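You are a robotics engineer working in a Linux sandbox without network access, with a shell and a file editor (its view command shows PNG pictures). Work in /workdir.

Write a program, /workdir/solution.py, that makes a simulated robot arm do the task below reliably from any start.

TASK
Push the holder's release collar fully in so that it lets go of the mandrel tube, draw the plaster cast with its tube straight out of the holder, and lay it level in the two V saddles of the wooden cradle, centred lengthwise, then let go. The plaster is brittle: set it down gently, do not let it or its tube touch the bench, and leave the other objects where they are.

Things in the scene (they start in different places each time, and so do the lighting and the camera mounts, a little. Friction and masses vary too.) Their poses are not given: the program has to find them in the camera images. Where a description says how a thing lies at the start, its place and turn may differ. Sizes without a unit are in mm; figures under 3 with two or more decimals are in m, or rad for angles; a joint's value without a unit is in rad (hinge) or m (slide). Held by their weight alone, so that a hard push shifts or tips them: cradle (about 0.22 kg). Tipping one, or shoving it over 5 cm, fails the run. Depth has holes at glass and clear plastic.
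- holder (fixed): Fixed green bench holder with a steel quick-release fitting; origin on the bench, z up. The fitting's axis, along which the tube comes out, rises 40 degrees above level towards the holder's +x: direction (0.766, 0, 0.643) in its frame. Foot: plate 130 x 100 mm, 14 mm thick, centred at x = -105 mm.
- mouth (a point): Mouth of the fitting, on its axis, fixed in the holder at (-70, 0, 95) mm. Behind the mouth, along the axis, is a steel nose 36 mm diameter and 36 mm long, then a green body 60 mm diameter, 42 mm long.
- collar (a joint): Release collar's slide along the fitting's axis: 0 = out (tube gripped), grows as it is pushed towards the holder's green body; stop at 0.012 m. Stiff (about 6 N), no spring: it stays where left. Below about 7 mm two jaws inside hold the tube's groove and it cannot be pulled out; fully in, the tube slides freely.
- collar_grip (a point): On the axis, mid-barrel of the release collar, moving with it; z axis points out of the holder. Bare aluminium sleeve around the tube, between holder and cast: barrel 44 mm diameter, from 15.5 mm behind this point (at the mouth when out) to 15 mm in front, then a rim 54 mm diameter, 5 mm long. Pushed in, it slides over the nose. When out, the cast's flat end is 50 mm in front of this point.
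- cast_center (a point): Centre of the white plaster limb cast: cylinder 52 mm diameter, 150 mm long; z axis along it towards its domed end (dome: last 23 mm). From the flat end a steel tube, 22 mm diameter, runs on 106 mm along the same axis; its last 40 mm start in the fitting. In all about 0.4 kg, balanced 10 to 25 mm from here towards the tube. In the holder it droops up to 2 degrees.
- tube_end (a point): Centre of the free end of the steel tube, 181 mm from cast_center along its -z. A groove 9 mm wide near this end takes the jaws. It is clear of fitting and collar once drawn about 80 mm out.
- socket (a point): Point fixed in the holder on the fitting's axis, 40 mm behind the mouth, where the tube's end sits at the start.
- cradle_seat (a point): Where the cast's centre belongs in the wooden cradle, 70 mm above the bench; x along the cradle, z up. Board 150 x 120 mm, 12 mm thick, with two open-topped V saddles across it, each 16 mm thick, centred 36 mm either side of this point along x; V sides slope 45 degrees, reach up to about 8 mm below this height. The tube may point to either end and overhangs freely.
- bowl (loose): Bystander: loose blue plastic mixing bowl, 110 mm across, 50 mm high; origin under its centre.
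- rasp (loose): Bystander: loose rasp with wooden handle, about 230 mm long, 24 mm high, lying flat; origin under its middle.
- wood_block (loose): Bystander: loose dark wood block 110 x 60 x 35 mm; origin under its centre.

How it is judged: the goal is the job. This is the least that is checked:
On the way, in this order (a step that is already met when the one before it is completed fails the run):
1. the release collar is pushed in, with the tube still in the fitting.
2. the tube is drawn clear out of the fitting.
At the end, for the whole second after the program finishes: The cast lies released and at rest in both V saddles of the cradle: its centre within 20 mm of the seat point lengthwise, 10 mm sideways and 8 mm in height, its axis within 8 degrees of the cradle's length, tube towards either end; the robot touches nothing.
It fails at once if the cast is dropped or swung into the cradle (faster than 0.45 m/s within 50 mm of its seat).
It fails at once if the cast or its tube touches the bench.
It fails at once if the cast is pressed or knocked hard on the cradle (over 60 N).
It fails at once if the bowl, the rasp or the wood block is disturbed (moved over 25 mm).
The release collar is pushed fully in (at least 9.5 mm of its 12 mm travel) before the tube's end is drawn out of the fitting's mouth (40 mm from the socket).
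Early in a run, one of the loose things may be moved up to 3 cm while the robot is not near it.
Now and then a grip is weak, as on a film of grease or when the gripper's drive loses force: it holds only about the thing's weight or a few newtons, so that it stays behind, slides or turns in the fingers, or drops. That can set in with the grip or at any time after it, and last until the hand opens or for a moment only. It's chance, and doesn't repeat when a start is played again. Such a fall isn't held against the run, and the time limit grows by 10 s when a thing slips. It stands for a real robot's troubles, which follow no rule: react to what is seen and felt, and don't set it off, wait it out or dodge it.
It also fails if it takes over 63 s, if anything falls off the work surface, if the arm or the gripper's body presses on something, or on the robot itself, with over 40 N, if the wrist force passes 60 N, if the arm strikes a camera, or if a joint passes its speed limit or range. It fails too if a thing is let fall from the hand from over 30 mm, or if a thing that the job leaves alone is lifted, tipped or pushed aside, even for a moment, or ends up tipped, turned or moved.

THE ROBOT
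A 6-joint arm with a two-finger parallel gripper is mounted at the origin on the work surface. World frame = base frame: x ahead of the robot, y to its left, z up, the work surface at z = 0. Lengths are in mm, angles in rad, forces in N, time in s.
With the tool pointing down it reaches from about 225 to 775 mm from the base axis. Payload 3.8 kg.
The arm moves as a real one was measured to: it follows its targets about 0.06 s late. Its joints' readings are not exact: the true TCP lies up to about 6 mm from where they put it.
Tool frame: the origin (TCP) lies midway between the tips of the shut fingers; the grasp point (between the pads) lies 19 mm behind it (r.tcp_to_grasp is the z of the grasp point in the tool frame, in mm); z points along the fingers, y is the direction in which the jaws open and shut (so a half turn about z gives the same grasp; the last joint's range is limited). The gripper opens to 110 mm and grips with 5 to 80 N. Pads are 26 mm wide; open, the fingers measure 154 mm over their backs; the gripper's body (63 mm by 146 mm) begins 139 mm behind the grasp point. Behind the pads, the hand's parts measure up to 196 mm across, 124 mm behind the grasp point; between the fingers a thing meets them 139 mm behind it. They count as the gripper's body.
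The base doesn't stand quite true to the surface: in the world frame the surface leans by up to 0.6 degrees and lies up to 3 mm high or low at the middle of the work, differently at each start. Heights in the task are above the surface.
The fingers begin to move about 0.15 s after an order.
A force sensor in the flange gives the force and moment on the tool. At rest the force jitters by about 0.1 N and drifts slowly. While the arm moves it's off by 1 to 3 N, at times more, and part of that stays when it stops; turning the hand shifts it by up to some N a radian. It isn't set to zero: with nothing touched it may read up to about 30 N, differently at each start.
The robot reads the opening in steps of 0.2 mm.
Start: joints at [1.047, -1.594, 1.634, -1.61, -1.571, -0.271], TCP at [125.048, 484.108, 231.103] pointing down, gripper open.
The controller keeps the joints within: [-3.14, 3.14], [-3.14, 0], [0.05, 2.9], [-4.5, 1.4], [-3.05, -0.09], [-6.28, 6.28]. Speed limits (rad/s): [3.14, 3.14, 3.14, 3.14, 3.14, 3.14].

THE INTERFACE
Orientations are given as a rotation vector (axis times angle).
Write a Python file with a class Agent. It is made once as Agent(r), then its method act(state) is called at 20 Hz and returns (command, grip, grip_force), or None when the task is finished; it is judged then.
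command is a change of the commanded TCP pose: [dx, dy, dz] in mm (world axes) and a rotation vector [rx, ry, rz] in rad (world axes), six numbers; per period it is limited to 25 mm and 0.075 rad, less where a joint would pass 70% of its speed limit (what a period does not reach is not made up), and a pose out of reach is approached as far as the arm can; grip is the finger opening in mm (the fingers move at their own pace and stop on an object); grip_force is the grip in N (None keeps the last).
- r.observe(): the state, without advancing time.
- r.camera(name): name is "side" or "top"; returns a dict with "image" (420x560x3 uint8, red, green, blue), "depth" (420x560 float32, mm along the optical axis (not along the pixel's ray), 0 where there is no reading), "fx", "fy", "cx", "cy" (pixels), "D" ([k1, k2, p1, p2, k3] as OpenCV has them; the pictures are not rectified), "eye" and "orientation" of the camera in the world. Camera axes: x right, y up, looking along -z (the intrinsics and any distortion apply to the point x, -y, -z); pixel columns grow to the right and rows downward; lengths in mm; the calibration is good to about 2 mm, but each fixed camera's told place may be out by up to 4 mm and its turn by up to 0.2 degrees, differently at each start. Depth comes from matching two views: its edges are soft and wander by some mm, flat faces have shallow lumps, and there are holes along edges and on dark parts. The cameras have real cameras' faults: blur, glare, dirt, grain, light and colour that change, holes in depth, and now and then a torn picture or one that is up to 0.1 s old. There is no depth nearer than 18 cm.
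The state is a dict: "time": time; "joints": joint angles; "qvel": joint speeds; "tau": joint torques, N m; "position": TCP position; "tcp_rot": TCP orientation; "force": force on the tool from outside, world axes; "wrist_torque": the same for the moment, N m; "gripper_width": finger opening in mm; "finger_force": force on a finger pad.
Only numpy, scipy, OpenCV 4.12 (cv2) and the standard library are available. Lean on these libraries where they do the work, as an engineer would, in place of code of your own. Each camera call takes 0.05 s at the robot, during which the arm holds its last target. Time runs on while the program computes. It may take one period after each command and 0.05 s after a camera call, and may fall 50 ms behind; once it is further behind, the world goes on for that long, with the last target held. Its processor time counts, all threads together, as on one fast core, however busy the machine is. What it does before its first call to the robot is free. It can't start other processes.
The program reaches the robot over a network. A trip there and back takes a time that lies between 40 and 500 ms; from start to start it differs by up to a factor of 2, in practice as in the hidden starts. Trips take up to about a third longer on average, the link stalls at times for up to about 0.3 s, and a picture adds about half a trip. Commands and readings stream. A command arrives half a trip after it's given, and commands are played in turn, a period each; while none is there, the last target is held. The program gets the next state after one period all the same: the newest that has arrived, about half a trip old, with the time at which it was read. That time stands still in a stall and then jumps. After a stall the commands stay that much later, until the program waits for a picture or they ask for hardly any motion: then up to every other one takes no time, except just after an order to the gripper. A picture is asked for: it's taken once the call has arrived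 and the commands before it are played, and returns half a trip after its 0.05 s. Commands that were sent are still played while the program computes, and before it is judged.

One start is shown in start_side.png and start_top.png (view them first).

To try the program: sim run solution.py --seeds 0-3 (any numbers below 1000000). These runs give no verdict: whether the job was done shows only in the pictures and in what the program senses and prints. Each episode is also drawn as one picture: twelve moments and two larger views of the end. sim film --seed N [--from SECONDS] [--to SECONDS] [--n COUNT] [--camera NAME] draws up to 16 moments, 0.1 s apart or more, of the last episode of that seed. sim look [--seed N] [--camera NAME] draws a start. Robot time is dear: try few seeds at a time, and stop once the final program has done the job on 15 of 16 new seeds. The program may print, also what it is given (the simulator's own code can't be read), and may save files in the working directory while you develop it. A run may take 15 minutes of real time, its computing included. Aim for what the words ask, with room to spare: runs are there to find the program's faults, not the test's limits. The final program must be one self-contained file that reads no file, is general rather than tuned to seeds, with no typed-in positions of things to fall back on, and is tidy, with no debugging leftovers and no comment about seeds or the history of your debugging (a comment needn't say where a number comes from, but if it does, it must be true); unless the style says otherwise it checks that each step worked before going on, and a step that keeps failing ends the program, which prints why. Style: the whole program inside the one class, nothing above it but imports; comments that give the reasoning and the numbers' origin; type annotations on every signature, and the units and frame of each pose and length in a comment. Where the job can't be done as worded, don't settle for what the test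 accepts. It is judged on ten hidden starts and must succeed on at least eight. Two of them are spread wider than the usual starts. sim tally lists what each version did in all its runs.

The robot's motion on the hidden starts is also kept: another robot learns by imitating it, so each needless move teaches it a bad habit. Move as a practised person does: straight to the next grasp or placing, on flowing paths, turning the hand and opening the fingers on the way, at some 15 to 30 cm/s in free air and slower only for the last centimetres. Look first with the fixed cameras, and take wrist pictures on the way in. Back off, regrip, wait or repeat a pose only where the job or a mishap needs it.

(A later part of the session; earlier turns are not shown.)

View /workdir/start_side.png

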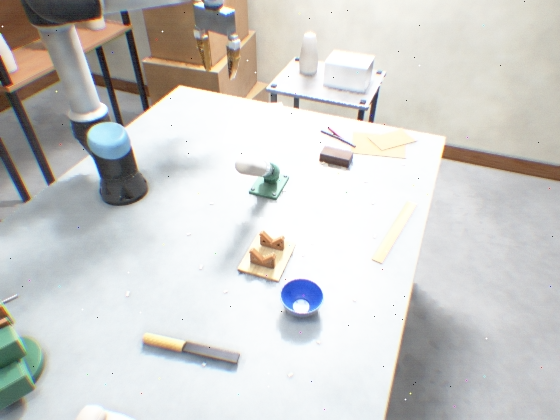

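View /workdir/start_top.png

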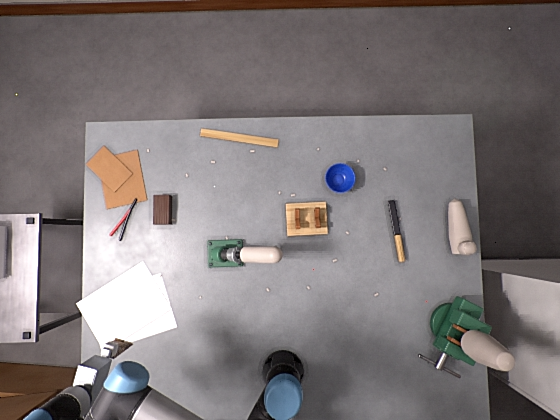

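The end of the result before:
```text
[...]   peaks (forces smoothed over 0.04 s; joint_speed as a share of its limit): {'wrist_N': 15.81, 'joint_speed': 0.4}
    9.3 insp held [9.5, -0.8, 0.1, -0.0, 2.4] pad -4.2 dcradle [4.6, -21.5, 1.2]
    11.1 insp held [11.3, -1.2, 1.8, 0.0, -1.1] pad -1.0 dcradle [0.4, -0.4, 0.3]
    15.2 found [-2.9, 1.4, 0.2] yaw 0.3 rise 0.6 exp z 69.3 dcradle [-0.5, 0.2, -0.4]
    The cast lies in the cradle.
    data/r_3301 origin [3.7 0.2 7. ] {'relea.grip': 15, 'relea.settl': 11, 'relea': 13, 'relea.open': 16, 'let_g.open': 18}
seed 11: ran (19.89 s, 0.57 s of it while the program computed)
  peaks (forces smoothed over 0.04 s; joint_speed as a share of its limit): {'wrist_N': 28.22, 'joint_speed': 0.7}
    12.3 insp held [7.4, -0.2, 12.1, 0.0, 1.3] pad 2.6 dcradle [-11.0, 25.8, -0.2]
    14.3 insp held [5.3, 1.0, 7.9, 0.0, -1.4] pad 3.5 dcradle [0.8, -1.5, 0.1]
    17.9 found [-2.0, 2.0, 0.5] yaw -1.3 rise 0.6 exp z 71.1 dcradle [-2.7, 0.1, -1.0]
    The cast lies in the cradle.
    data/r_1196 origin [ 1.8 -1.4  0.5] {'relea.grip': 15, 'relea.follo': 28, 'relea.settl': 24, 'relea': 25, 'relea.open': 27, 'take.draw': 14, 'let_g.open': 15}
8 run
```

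```bash
cd /workdir; awk '$1<9.5&&NR%3==0' data/r_1196.txt; for f in 1688 3014; do echo; grep -B16 -A8 -m1 let_g data/r_$f.txt; done
```

```bash
cd /workdir; cp $(ls -t pics/film_*_11.png | head -1) pics/t.png
```

View /workdir/pics/t.png

```text
 0.84 relea.grip.follo p  125.7  483.4  250.5 -104.5   -0.1 | e    1.4   -4.2    0.4 | F    0.1   -0.1   -0.2 | T   0.01  -0.03   0.04 | w 110.5 ff  0.0
 1.00 relea.grip.follo p  126.3  483.0  250.4 -104.5   -0.1 | e    8.8  -27.4    2.5 | F   -0.1    0.6   -0.6 | T  -0.12  -0.07   0.03 | w 110.5 ff  0.0
 1.12 relea.grip.follo p  132.9  478.8  249.8 -104.8    0.5 | e   18.5  -58.8    5.7 | F    0.1    3.5    0.9 | T  -0.32  -0.08   0.05 | w  89.6 ff  0.0
 1.27 relea.grip.follo p  160.0  461.7  247.0 -106.2    2.9 | e   19.7  -69.0    7.5 | F   -1.3    1.8    0.0 | T  -0.13  -0.16   0.03 | w  80.3 ff  0.0
 1.44 relea.grip.follo p  199.3  436.8  242.8 -108.3    6.2 | e   16.0  -65.3    8.0 | F    1.4   -1.1    0.9 | T   0.01  -0.32   0.04 | w  80.0 ff  0.0
 1.59 relea.grip.follo p  234.9  414.1  238.9 -110.1    9.3 | e   13.5  -65.8    8.6 | F   -0.8    1.7   -0.5 | T   0.02  -0.45   0.04 | w  80.0 ff  0.0
 1.74 relea.grip.follo p  270.4  391.4  235.0 -111.9   12.4 | e   11.1  -66.2    9.1 | F   -1.0    0.3   -2.5 | T   0.04  -0.49   0.04 | w  80.0 ff  0.0
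 1.89 relea.grip.follo p  303.9  369.9  231.3 -113.6   15.3 | e    9.0  -68.8    9.6 | F   -0.8    0.7   -1.6 | T   0.00  -0.67   0.05 | w  80.0 ff  0.0
 2.04 relea.grip.follo p  339.3  347.1  227.2 -115.5   18.3 | e    6.5  -69.1    9.6 | F   -1.8   -0.2   -1.8 | T   0.02  -0.83   0.04 | w  80.0 ff  0.0
 2.19 relea.grip.follo p  372.7  325.5  223.2 -117.2   21.2 | e    4.3  -71.7    9.8 | F   -1.6    0.1    0.3 | T   0.01  -0.93   0.06 | w  80.0 ff  0.0
 2.34 relea.grip.follo p  408.0  302.5  218.9 -119.0   24.3 | e    1.7  -71.8    9.4 | F   -1.4   -0.6   -1.0 | T   0.03  -1.06   0.05 | w  80.0 ff  0.0
 2.50 relea.grip.follo p  445.2  278.1  214.2 -120.9   27.5 | e   -0.8  -69.6    8.5 | F   -0.4    0.4   -3.1 | T   0.04  -1.21   0.04 | w  80.0 ff  0.0
 2.63 relea.grip.follo p  476.4  257.6  210.1 -122.6   30.3 | e   -3.0  -74.2    8.5 | F   -1.8    1.6   -3.0 | T   0.04  -1.29   0.04 | w  80.0 ff  0.0
 2.77 relea.grip.follo p  507.6  236.8  205.9 -124.2   33.0 | e   -5.4  -78.8    8.4 | F   -1.9    0.0   -3.6 | T   0.03  -1.40   0.07 | w  80.0 ff  0.0
 2.93 relea.grip.follo p  546.4  210.8  200.1 -125.9   35.9 | e   -7.2  -74.0    7.3 | F   -0.4    0.2   -4.1 | T   0.03  -1.53   0.06 | w  80.0 ff  0.0
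 3.09 relea.grip.follo p  582.9  185.7  194.3 -127.2   38.0 | e   -8.3  -71.5    7.6 | F   -0.9   -0.4   -3.9 | T   0.05  -1.58   0.05 | w  80.0 ff  0.0
 3.24 relea.grip.follo p  617.2  161.6  188.2 -127.9   39.3 | e   -9.1  -71.0   10.4 | F   -2.2   -0.6   -2.9 | T   0.06  -1.66   0.05 | w  80.0 ff  0.0
 3.39 relea.grip.follo p  650.9  136.9  181.2 -128.3   39.9 | e   -7.0  -52.0   32.6 | F   -3.2    1.0   -2.7 | T   0.05  -1.67   0.05 | w  80.0 ff  0.0
 3.54 relea.grip.follo p  677.6  112.8  170.7 -128.4   39.8 | e   -2.0  -16.2   60.6 | F   -0.7   -0.5   -5.6 | T   0.14  -1.62   0.04 | w  80.0 ff  0.0
 3.69 relea.grip.follo p  678.5   93.5  150.1 -128.4   39.9 | e   -0.0   -3.5   59.3 | F   -2.3    2.6   -5.9 | T   0.06  -1.63   0.03 | w  80.0 ff  0.0
 3.72 relea.grip.follo p  676.3   90.9  146.3 -128.4   39.9 | e   -0.2   -3.5   62.8 | F   -3.0    2.0   -4.4 | T   0.04  -1.66   0.04 | w  80.0 ff  0.0
 3.99 relea.grip   p  660.7   72.4  118.9 -128.4   39.9 | e   -1.1   -4.4   26.9 | F    0.0    0.0    0.0 | T   0.06  -1.63   0.04 | w  80.0 ff  0.0
 4.14 relea.grip   p  657.5   68.2  112.1 -128.4   39.9 | e   -0.8   -4.3   18.2 | F    0.0    0.0    0.0 | T   0.02  -1.66   0.05 | w  80.0 ff  0.0
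 4.29 relea.grip   p  654.9   65.0  107.3 -128.3   39.9 | e   -0.9   -4.3   11.9 | F    0.0    0.0    0.0 | T   0.06  -1.65   0.04 | w  80.0 ff  0.0
 4.44 relea.grip   p  654.8   64.9  107.1 -128.4   39.9 | e   -0.9   -4.3   11.7 | F    0.0    0.0    0.0 | T   0.04  -1.66   0.04 | w  80.0 ff  0.0
 4.59 relea.grip   p  655.9   64.0  107.3 -128.5   39.9 | e   -1.0   -3.9   11.9 | F   -2.2  -14.0    2.6 | T   4.58  -2.53  -0.11 | w  51.8 ff  6.9
 4.74 relea.grip   p  656.2   63.7  107.3 -128.5   39.9 | e   -1.0   -4.6   11.8 | F   -2.9  -13.8    1.4 | T   4.65  -2.60  -0.15 | w  51.0 ff  7.0
 4.87 relea.grip   p  656.2   63.7  107.3 -128.5   39.9 | e   -1.0   -4.6   11.8 | F   -2.6  -13.8    1.6 | T   4.63  -2.61  -0.13 | w  51.0 ff  7.0
 5.04 relea.grip   p  657.4   62.7  107.3 -128.5   39.9 | e   -1.1   -3.1   11.8 | F   -1.9  -14.4    1.6 | T   4.73  -2.52  -0.11 | w  47.7 ff  7.1
 5.17 relea.grip   p  657.8   62.4  107.3 -128.5   39.9 | e   -1.1   -2.7   11.8 | F   -2.3  -14.2    1.2 | T   4.65  -2.54  -0.10 | w  46.8 ff  7.0
 5.34 relea.grip   p  657.9   62.4  107.3 -128.5   39.9 | e   -1.1   -2.6   11.8 | F   -2.5  -13.9    1.4 | T   4.65  -2.56  -0.11 | w  46.5 ff  7.0
 5.49 relea.grip   p  657.9   62.3  107.3 -128.5   39.9 | e   -1.1   -2.6   11.8 | F   -2.5  -13.8    1.5 | T   4.65  -2.54  -0.10 | w  46.5 ff  7.0
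 5.64 relea.grip   p  657.9   62.4  107.3 -128.5   39.9 | e   -1.1   -2.5   11.8 | F   -2.4  -13.5    1.7 | T   4.62  -2.55  -0.12 | w  46.5 ff  7.0
 5.79 relea.grip   p  658.0   62.3  107.3 -128.5   39.9 | e   -1.1   -2.5   11.8 | F   -2.4  -14.0    1.8 | T   4.64  -2.55  -0.11 | w  46.3 ff  7.0
 5.94 relea.grip   p  657.9   62.3  107.3 -128.5   39.9 | e   -1.0   -2.6   11.8 | F   -2.4  -14.1    1.6 | T   4.65  -2.57  -0.10 | w  46.5 ff  7.0
 6.09 relea.grip   p  657.9   62.4  107.3 -128.5   39.9 | e   -1.0   -2.6   11.8 | F   -2.3  -14.1    1.5 | T   4.63  -2.57  -0.11 | w  46.5 ff  7.0
 6.24 relea.grip   p  658.0   62.3  107.3 -128.5   39.9 | e   -1.1   -2.5   11.8 | F   -2.4  -14.0    1.5 | T   4.64  -2.55  -0.09 | w  46.3 ff  7.0
 6.39 relea.grip   p  657.9   62.3  107.3 -128.5   39.9 | e   -1.1   -2.5   11.8 | F   -2.3  -13.8    1.5 | T   4.65  -2.56  -0.09 | w  46.3 ff  7.0
 6.55 relea.follo  p  656.2   63.7  107.3 -128.5   39.9 | e   -1.1   -2.5   11.8 | F   -2.4  -13.7    1.3 | T   4.65  -2.57  -0.10 | w  46.5 ff  7.0
 6.70 relea.follo  p  657.3   62.7  107.4 -128.6   39.9 | e   -2.6   -1.0   11.8 | F   -4.8  -27.2    3.2 | T   9.05  -3.18  -0.51 | w  41.5 ff 40.0
 6.82 relea.follo  p  657.3   62.7  107.4 -128.6   39.9 | e   -7.1   -1.0   11.8 | F   -4.7  -26.2    2.9 | T   8.66  -3.17  -0.52 | w  41.5 ff 40.0
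 6.98 relea.follo  p  657.8   63.3  106.8 -128.6   40.0 | e  -10.9   -1.0   11.8 | F    6.1  -23.5    2.6 | T   7.47   0.35  -0.43 | w  41.5 ff 40.0
 7.15 relea.follo  p  660.2   66.5  103.4 -128.6   40.0 | e   -8.3   -1.0   11.8 | F    6.6  -22.4    1.4 | T   7.35   0.35  -0.41 | w  41.5 ff 40.0
 7.28 relea.follo  p  662.1   68.8  100.9 -128.6   40.0 | e   -5.1   -1.1   11.8 | F    6.1  -22.5    0.8 | T   7.35   0.24  -0.40 | w  41.5 ff 40.0
 7.43 relea.settl  p  663.1   70.2   99.4 -128.6   40.0 | e   -2.8   -1.1   11.8 | F    6.0  -22.4    1.1 | T   7.28   0.27  -0.40 | w  41.5 ff 40.0
 7.58 relea.settl  p  663.3   70.3   99.4 -128.6   40.0 | e   -2.7   -1.0   11.9 | F    9.6  -22.0    1.5 | T   7.16   1.30  -0.38 | w  41.5 ff 40.0
 7.74 relea.settl  p  663.2   70.3   99.4 -128.6   40.0 | e   -2.7   -1.0   11.9 | F    9.4  -22.2    1.3 | T   7.15   1.23  -0.38 | w  41.5 ff 40.0
 7.88 relea.settl  p  663.2   70.3   99.4 -128.6   40.0 | e   -2.7   -1.0   11.9 | F    9.3  -22.2    1.6 | T   7.14   1.22  -0.38 | w  41.5 ff 40.0
 8.04 relea.settl  p  663.2   70.3   99.4 -128.6   40.0 | e   -2.7   -1.0   11.9 | F    9.3  -22.1    1.3 | T   7.15   1.21  -0.37 | w  41.5 ff 40.0
 8.18 relea.settl  p  663.2   70.3   99.4 -128.6   40.0 | e   -2.7   -1.0   11.9 | F    9.4  -22.0    1.6 | T   7.15   1.22  -0.39 | w  41.5 ff 40.0
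 8.34 relea.settl  p  663.2   70.2   99.4 -128.6   40.0 | e   -2.7   -1.0   11.8 | F    9.5  -22.2    1.7 | T   7.15   1.23  -0.40 | w  41.5 ff 40.0
 8.49 relea        p  663.2   70.3   99.4 -128.6   40.0 | e   -3.5   -1.0   11.9 | F    9.4  -22.4    1.4 | T   7.16   1.21  -0.39 | w  41.5 ff 40.0
 8.62 relea        p  663.3   70.3   99.4 -128.6   40.0 | e   -4.2   -1.0   11.9 | F   10.9  -22.0    1.6 | T   7.08   1.62  -0.38 | w  41.5 ff 40.0
 8.79 relea.open   p  663.4   70.4   99.2 -128.6   40.1 | e   -4.8   -0.7    7.2 | F   17.2  -20.0    1.5 | T   6.54   3.76  -0.28 | w  41.5 ff 40.0
 8.94 relea.open   p  663.7   72.6   99.3 -128.5   40.1 | e   -3.3   -1.9    8.5 | F    8.9  -14.1   10.5 | T   4.44   0.87   0.12 | w  45.1 ff  7.0
 9.09 take.grip.follo p  664.3   76.9  100.1 -128.4   39.9 | e   -0.8   -4.0   11.6 | F    0.4    0.2    0.2 | T  -0.03  -1.69   0.04 | w  67.9 ff  0.0
 9.24 take.grip.follo p  664.2   77.3  100.1 -128.4   39.9 | e    9.3   -4.3   12.4 | F    0.7   -0.2    0.4 | T   0.03  -1.65   0.02 | w  79.5 ff  0.0
 9.39 take.grip.follo p  663.6   76.6  100.7 -128.3   39.9 | e   40.6   -4.4   14.3 | F   -1.6    0.0    0.4 | T   0.04  -1.85   0.04 | w  80.0 ff  0.0

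14.22 lay_d        p  447.9  169.2   77.2  -95.0    2.3 | e   -0.2   -0.4    2.4 | F    0.5   -0.1   -0.5 | T  -0.04  -0.32   0.12 | w  49.0 ff 39.9
14.28 lay_d        p  448.1  169.2   76.0  -95.0    2.3 | e   -0.1   -0.2    1.5 | F    0.5   -0.8   -1.2 | T   0.13  -0.38   0.11 | w  49.0 ff 39.9
14.34 lay_d        p  448.1  169.2   75.2  -95.0    2.3 | e   -0.1   -0.2    1.0 | F   -0.0   -0.9   -1.4 | T   0.07  -0.36   0.12 | w  49.0 ff 39.9
14.38 lay_d        p  448.1  169.2   75.1  -95.0    2.3 | e   -0.1   -0.2    1.1 | F   -0.0   -0.7   -1.2 | T   0.07  -0.36   0.10 | w  49.0 ff 39.9
14.43 lay_d        p  448.2  169.2   75.0  -95.0    2.3 | e   -0.1   -0.1    1.3 | F   -0.2   -0.9   -1.3 | T   0.08  -0.36   0.13 | w  49.0 ff 39.9
14.47 lay_d        p  448.2  169.2   74.9  -95.0    2.3 | e   -0.1   -0.1    1.4 | F    0.0   -1.1   -1.6 | T   0.12  -0.36   0.12 | w  49.0 ff 39.9
14.53 lay_d        p  448.2  169.2   74.6  -95.0    2.3 | e   -0.1   -0.1    1.4 | F   -0.0   -0.7   -1.8 | T   0.08  -0.37   0.11 | w  49.0 ff 39.9
14.57 lay_d        p  448.2  169.2   74.4  -95.0    2.3 | e   -0.1   -0.1    1.4 | F    0.1   -0.9   -1.5 | T   0.08  -0.36   0.12 | w  49.0 ff 39.9
14.59 lay_d        p  448.2  169.2   74.3  -95.0    2.3 | e   -0.1   -0.1    1.6 | F   -0.1   -1.0   -1.7 | T   0.07  -0.37   0.12 | w  49.0 ff 39.9
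14.59 lay_d        p  448.2  169.2   74.3  -95.0    2.3 | e   -0.1   -0.1    1.8 | F   -0.1   -1.0   -1.7 | T   0.07  -0.37   0.12 | w  49.0 ff 39.9
14.59 lay_d        p  448.2  169.2   74.3  -95.0    2.3 | e   -0.1   -0.1    2.1 | F   -0.1   -1.0   -1.7 | T   0.07  -0.37   0.12 | w  49.0 ff 39.9
14.59 lay_d        p  448.2  169.2   74.3  -95.0    2.3 | e   -0.1   -0.1    2.3 | F   -0.1   -1.0   -1.7 | T   0.07  -0.37   0.12 | w  49.0 ff 39.9
14.82 lay_d        p  448.3  169.2   73.4  -95.0    2.3 | e   -0.1   -0.0    1.7 | F    1.1   -0.3   -3.8 | T  -0.04  -0.22   0.09 | w  49.0 ff 39.9
14.88 lay_d        p  448.3  169.2   73.4  -95.0    2.3 | e   -0.1   -0.0    2.0 | F    0.9   -0.6   -4.0 | T  -0.05  -0.20   0.09 | w  49.0 ff 39.9
14.94 lay_d        p  448.3  169.2   73.5  -95.0    2.3 | e   -0.2   -0.0    2.2 | F    0.7   -0.4   -3.9 | T  -0.09  -0.21   0.08 | w  49.0 ff 39.9
14.95 lay_d        p  448.3  169.2   73.4  -95.0    2.3 | e   -0.2    0.0    2.5 | F    1.2   -0.2   -4.1 | T  -0.10  -0.20   0.09 | w  49.0 ff 39.9
15.00 let_g.open   p  448.3  169.2   73.3  -95.0    2.3 | e   -0.1    0.0    1.2 | F    1.3    0.3   -6.1 | T  -0.19  -0.11   0.07 | w  49.0 ff 39.9
15.09 let_g.open   p  448.4  169.1   73.1  -95.0    2.3 | e   -0.0    0.1   -0.2 | F    2.4    1.6  -11.4 | T  -0.77   0.21  -0.05 | w  49.0 ff 40.0
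15.14 let_g.open   p  448.5  169.1   73.0  -95.0    2.3 | e   -0.0    0.2   -0.3 | F    2.3    1.6  -13.5 | T  -0.87   0.23  -0.08 | w  49.0 ff 40.0
15.19 let_g.open   p  448.6  169.1   72.9  -95.0    2.3 | e    0.0    0.3   -0.4 | F    2.7    2.0  -15.2 | T  -0.96   0.28  -0.09 | w  49.0 ff 40.0
15.21 let_g.open   p  448.7  169.1   72.8  -95.0    2.3 | e    0.0    0.3   -0.5 | F    2.9    2.3  -16.0 | T  -1.02   0.32  -0.10 | w  49.0 ff 40.0
15.28 let_g.open   p  448.8  169.1   72.7  -95.0    2.3 | e    0.0    0.5   -0.7 | F    3.0    2.9  -19.3 | T  -1.18   0.44  -0.14 | w  49.0 ff 40.0
15.34 let_g.open   p  449.0  169.1   72.5  -95.0    2.2 | e    0.1    0.6   -0.8 | F    3.7    3.2  -22.1 | T  -1.32   0.51  -0.16 | w  49.0 ff 40.0
15.39 let_g.open   p  449.1  169.1   72.4  -95.0    2.2 | e    0.1    0.7   -0.9 | F    3.7    3.5  -24.3 | T  -1.46   0.62  -0.16 | w  49.0 ff 40.0
15.43 let_g.open   p  449.1  169.2   72.2  -95.0    2.2 | e    0.1    0.7   -1.1 | F    0.7   -2.6  -10.5 | T   0.66  -0.02   0.01 | w  50.4 ff  6.9

14.37 lay_d        p  478.0  -34.8   72.8  -99.5   -0.1 | e    0.0   -0.3    1.4 | F    0.6   -0.4   -0.3 | T  -0.13   0.12  -0.06 | w  49.0 ff 40.0
14.42 lay_d        p  478.0  -34.9   72.6  -99.5   -0.1 | e    0.0   -0.3    1.4 | F    0.3   -0.5   -0.1 | T  -0.14   0.11  -0.05 | w  49.0 ff 40.0
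14.46 lay_d        p  478.0  -34.9   72.4  -99.5   -0.1 | e    0.0   -0.3    1.5 | F    0.7   -0.3   -0.3 | T  -0.12   0.12  -0.06 | w  49.0 ff 40.0
14.53 lay_d        p  478.0  -34.8   72.1  -99.5   -0.1 | e    0.0   -0.3    1.4 | F    0.4   -0.4   -0.2 | T  -0.14   0.12  -0.05 | w  49.0 ff 40.0
14.57 lay_d        p  478.0  -34.8   71.8  -99.5   -0.1 | e    0.0   -0.3    1.4 | F    0.3   -0.3   -0.1 | T  -0.13   0.11  -0.05 | w  49.0 ff 40.0
14.62 lay_d        p  478.0  -34.8   71.6  -99.5   -0.1 | e    0.0   -0.3    1.4 | F    0.3   -0.3   -0.4 | T  -0.14   0.14  -0.05 | w  49.0 ff 40.0
14.68 lay_d        p  478.0  -34.9   71.3  -99.5   -0.1 | e    0.0   -0.3    1.4 | F    0.1   -0.1   -0.1 | T  -0.13   0.13  -0.08 | w  49.0 ff 40.0
14.72 lay_d        p  478.0  -34.9   71.1  -99.5   -0.1 | e    0.0   -0.3    1.4 | F    0.3   -0.2    0.1 | T  -0.13   0.13  -0.06 | w  49.0 ff 40.0
14.78 lay_d        p  478.0  -34.9   70.8  -99.5   -0.1 | e    0.0   -0.3    1.4 | F    0.8   -0.6   -0.3 | T  -0.08   0.14  -0.07 | w  49.0 ff 40.0
14.82 lay_d        p  478.1  -34.9   70.6  -99.5   -0.1 | e    0.0   -0.2    1.4 | F    0.7   -0.9   -0.7 | T  -0.03   0.15  -0.07 | w  49.0 ff 40.0
14.87 lay_d        p  478.1  -34.9   70.4  -99.5   -0.1 | e    0.0   -0.2    1.5 | F    0.4   -1.0   -1.1 | T   0.04   0.13  -0.08 | w  49.0 ff 40.0
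14.90 lay_d        p  478.1  -34.9   70.3  -99.5   -0.1 | e    0.0   -0.2    1.6 | F    0.2   -1.1   -1.0 | T   0.06   0.13  -0.08 | w  49.0 ff 40.0
14.97 lay_d        p  478.2  -34.9   70.0  -99.5   -0.1 | e   -0.0   -0.1    1.5 | F    0.4   -1.4   -2.0 | T   0.18   0.15  -0.10 | w  49.0 ff 40.0
15.03 lay_d        p  478.3  -34.9   69.8  -99.5   -0.1 | e   -0.0    0.0    1.6 | F    0.7   -2.0   -2.8 | T   0.29   0.18  -0.10 | w  49.0 ff 40.0
15.07 lay_d        p  478.4  -35.0   69.6  -99.5   -0.1 | e   -0.0    0.1    1.7 | F    0.8   -1.9   -2.9 | T   0.37   0.21  -0.09 | w  49.0 ff 40.0
15.10 lay_d        p  478.4  -35.0   69.5  -99.5   -0.1 | e   -0.0    0.1    1.8 | F    0.7   -1.6   -2.8 | T   0.26   0.21  -0.10 | w  49.0 ff 40.0
15.15 let_g.open   p  478.5  -35.0   69.3  -99.5   -0.1 | e   -0.0    0.1    0.8 | F    0.5    0.1   -7.8 | T  -0.28   0.11  -0.10 | w  49.0 ff 40.0
15.20 let_g.open   p  478.5  -35.0   69.2  -99.5   -0.1 | e   -0.0    0.0   -0.1 | F    0.4    1.8  -12.0 | T  -0.87   0.03  -0.11 | w  49.0 ff 40.0
15.28 let_g.open   p  478.5  -35.0   69.1  -99.5   -0.1 | e   -0.0    0.1   -0.2 | F    0.2    4.7  -18.1 | T  -1.78  -0.08  -0.11 | w  49.0 ff 40.0
15.33 let_g.open   p  478.6  -35.0   69.0  -99.5   -0.1 | e   -0.0    0.1   -0.3 | F   -0.2    6.8  -22.3 | T  -2.48  -0.16  -0.10 | w  49.0 ff 40.0
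15.38 let_g.open   p  478.6  -35.0   68.9  -99.5   -0.1 | e   -0.0    0.2   -0.4 | F   -0.6    6.9  -25.4 | T  -2.56  -0.18  -0.08 | w  49.0 ff 40.0
15.42 let_g.open   p  478.7  -35.1   68.9  -99.5   -0.1 | e   -0.1    0.3   -0.4 | F    0.8    0.7  -10.5 | T  -0.62   0.08  -0.09 | w  50.4 ff  4.6
15.47 let_g.open   p  478.6  -35.0   68.6  -99.5   -0.1 | e   -0.0    0.2   -0.7 | F    0.2    1.7  -13.1 | T  -0.72   0.04  -0.07 | w  50.2 ff  7.0
15.53 let_g.open   p  478.6  -35.0   69.1  -99.5   -0.1 | e   -0.0    0.2   -0.3 | F    0.8   -0.5   -5.1 | T  -0.08   0.10  -0.09 | w  50.2 ff  7.0
15.58 let_g.open   p  478.5  -35.0   69.4  -99.5   -0.1 | e   -0.0    0.1    0.0 | F    0.6   -0.3   -3.9 | T  -0.14   0.09  -0.06 | w  53.3 ff  0.0
```

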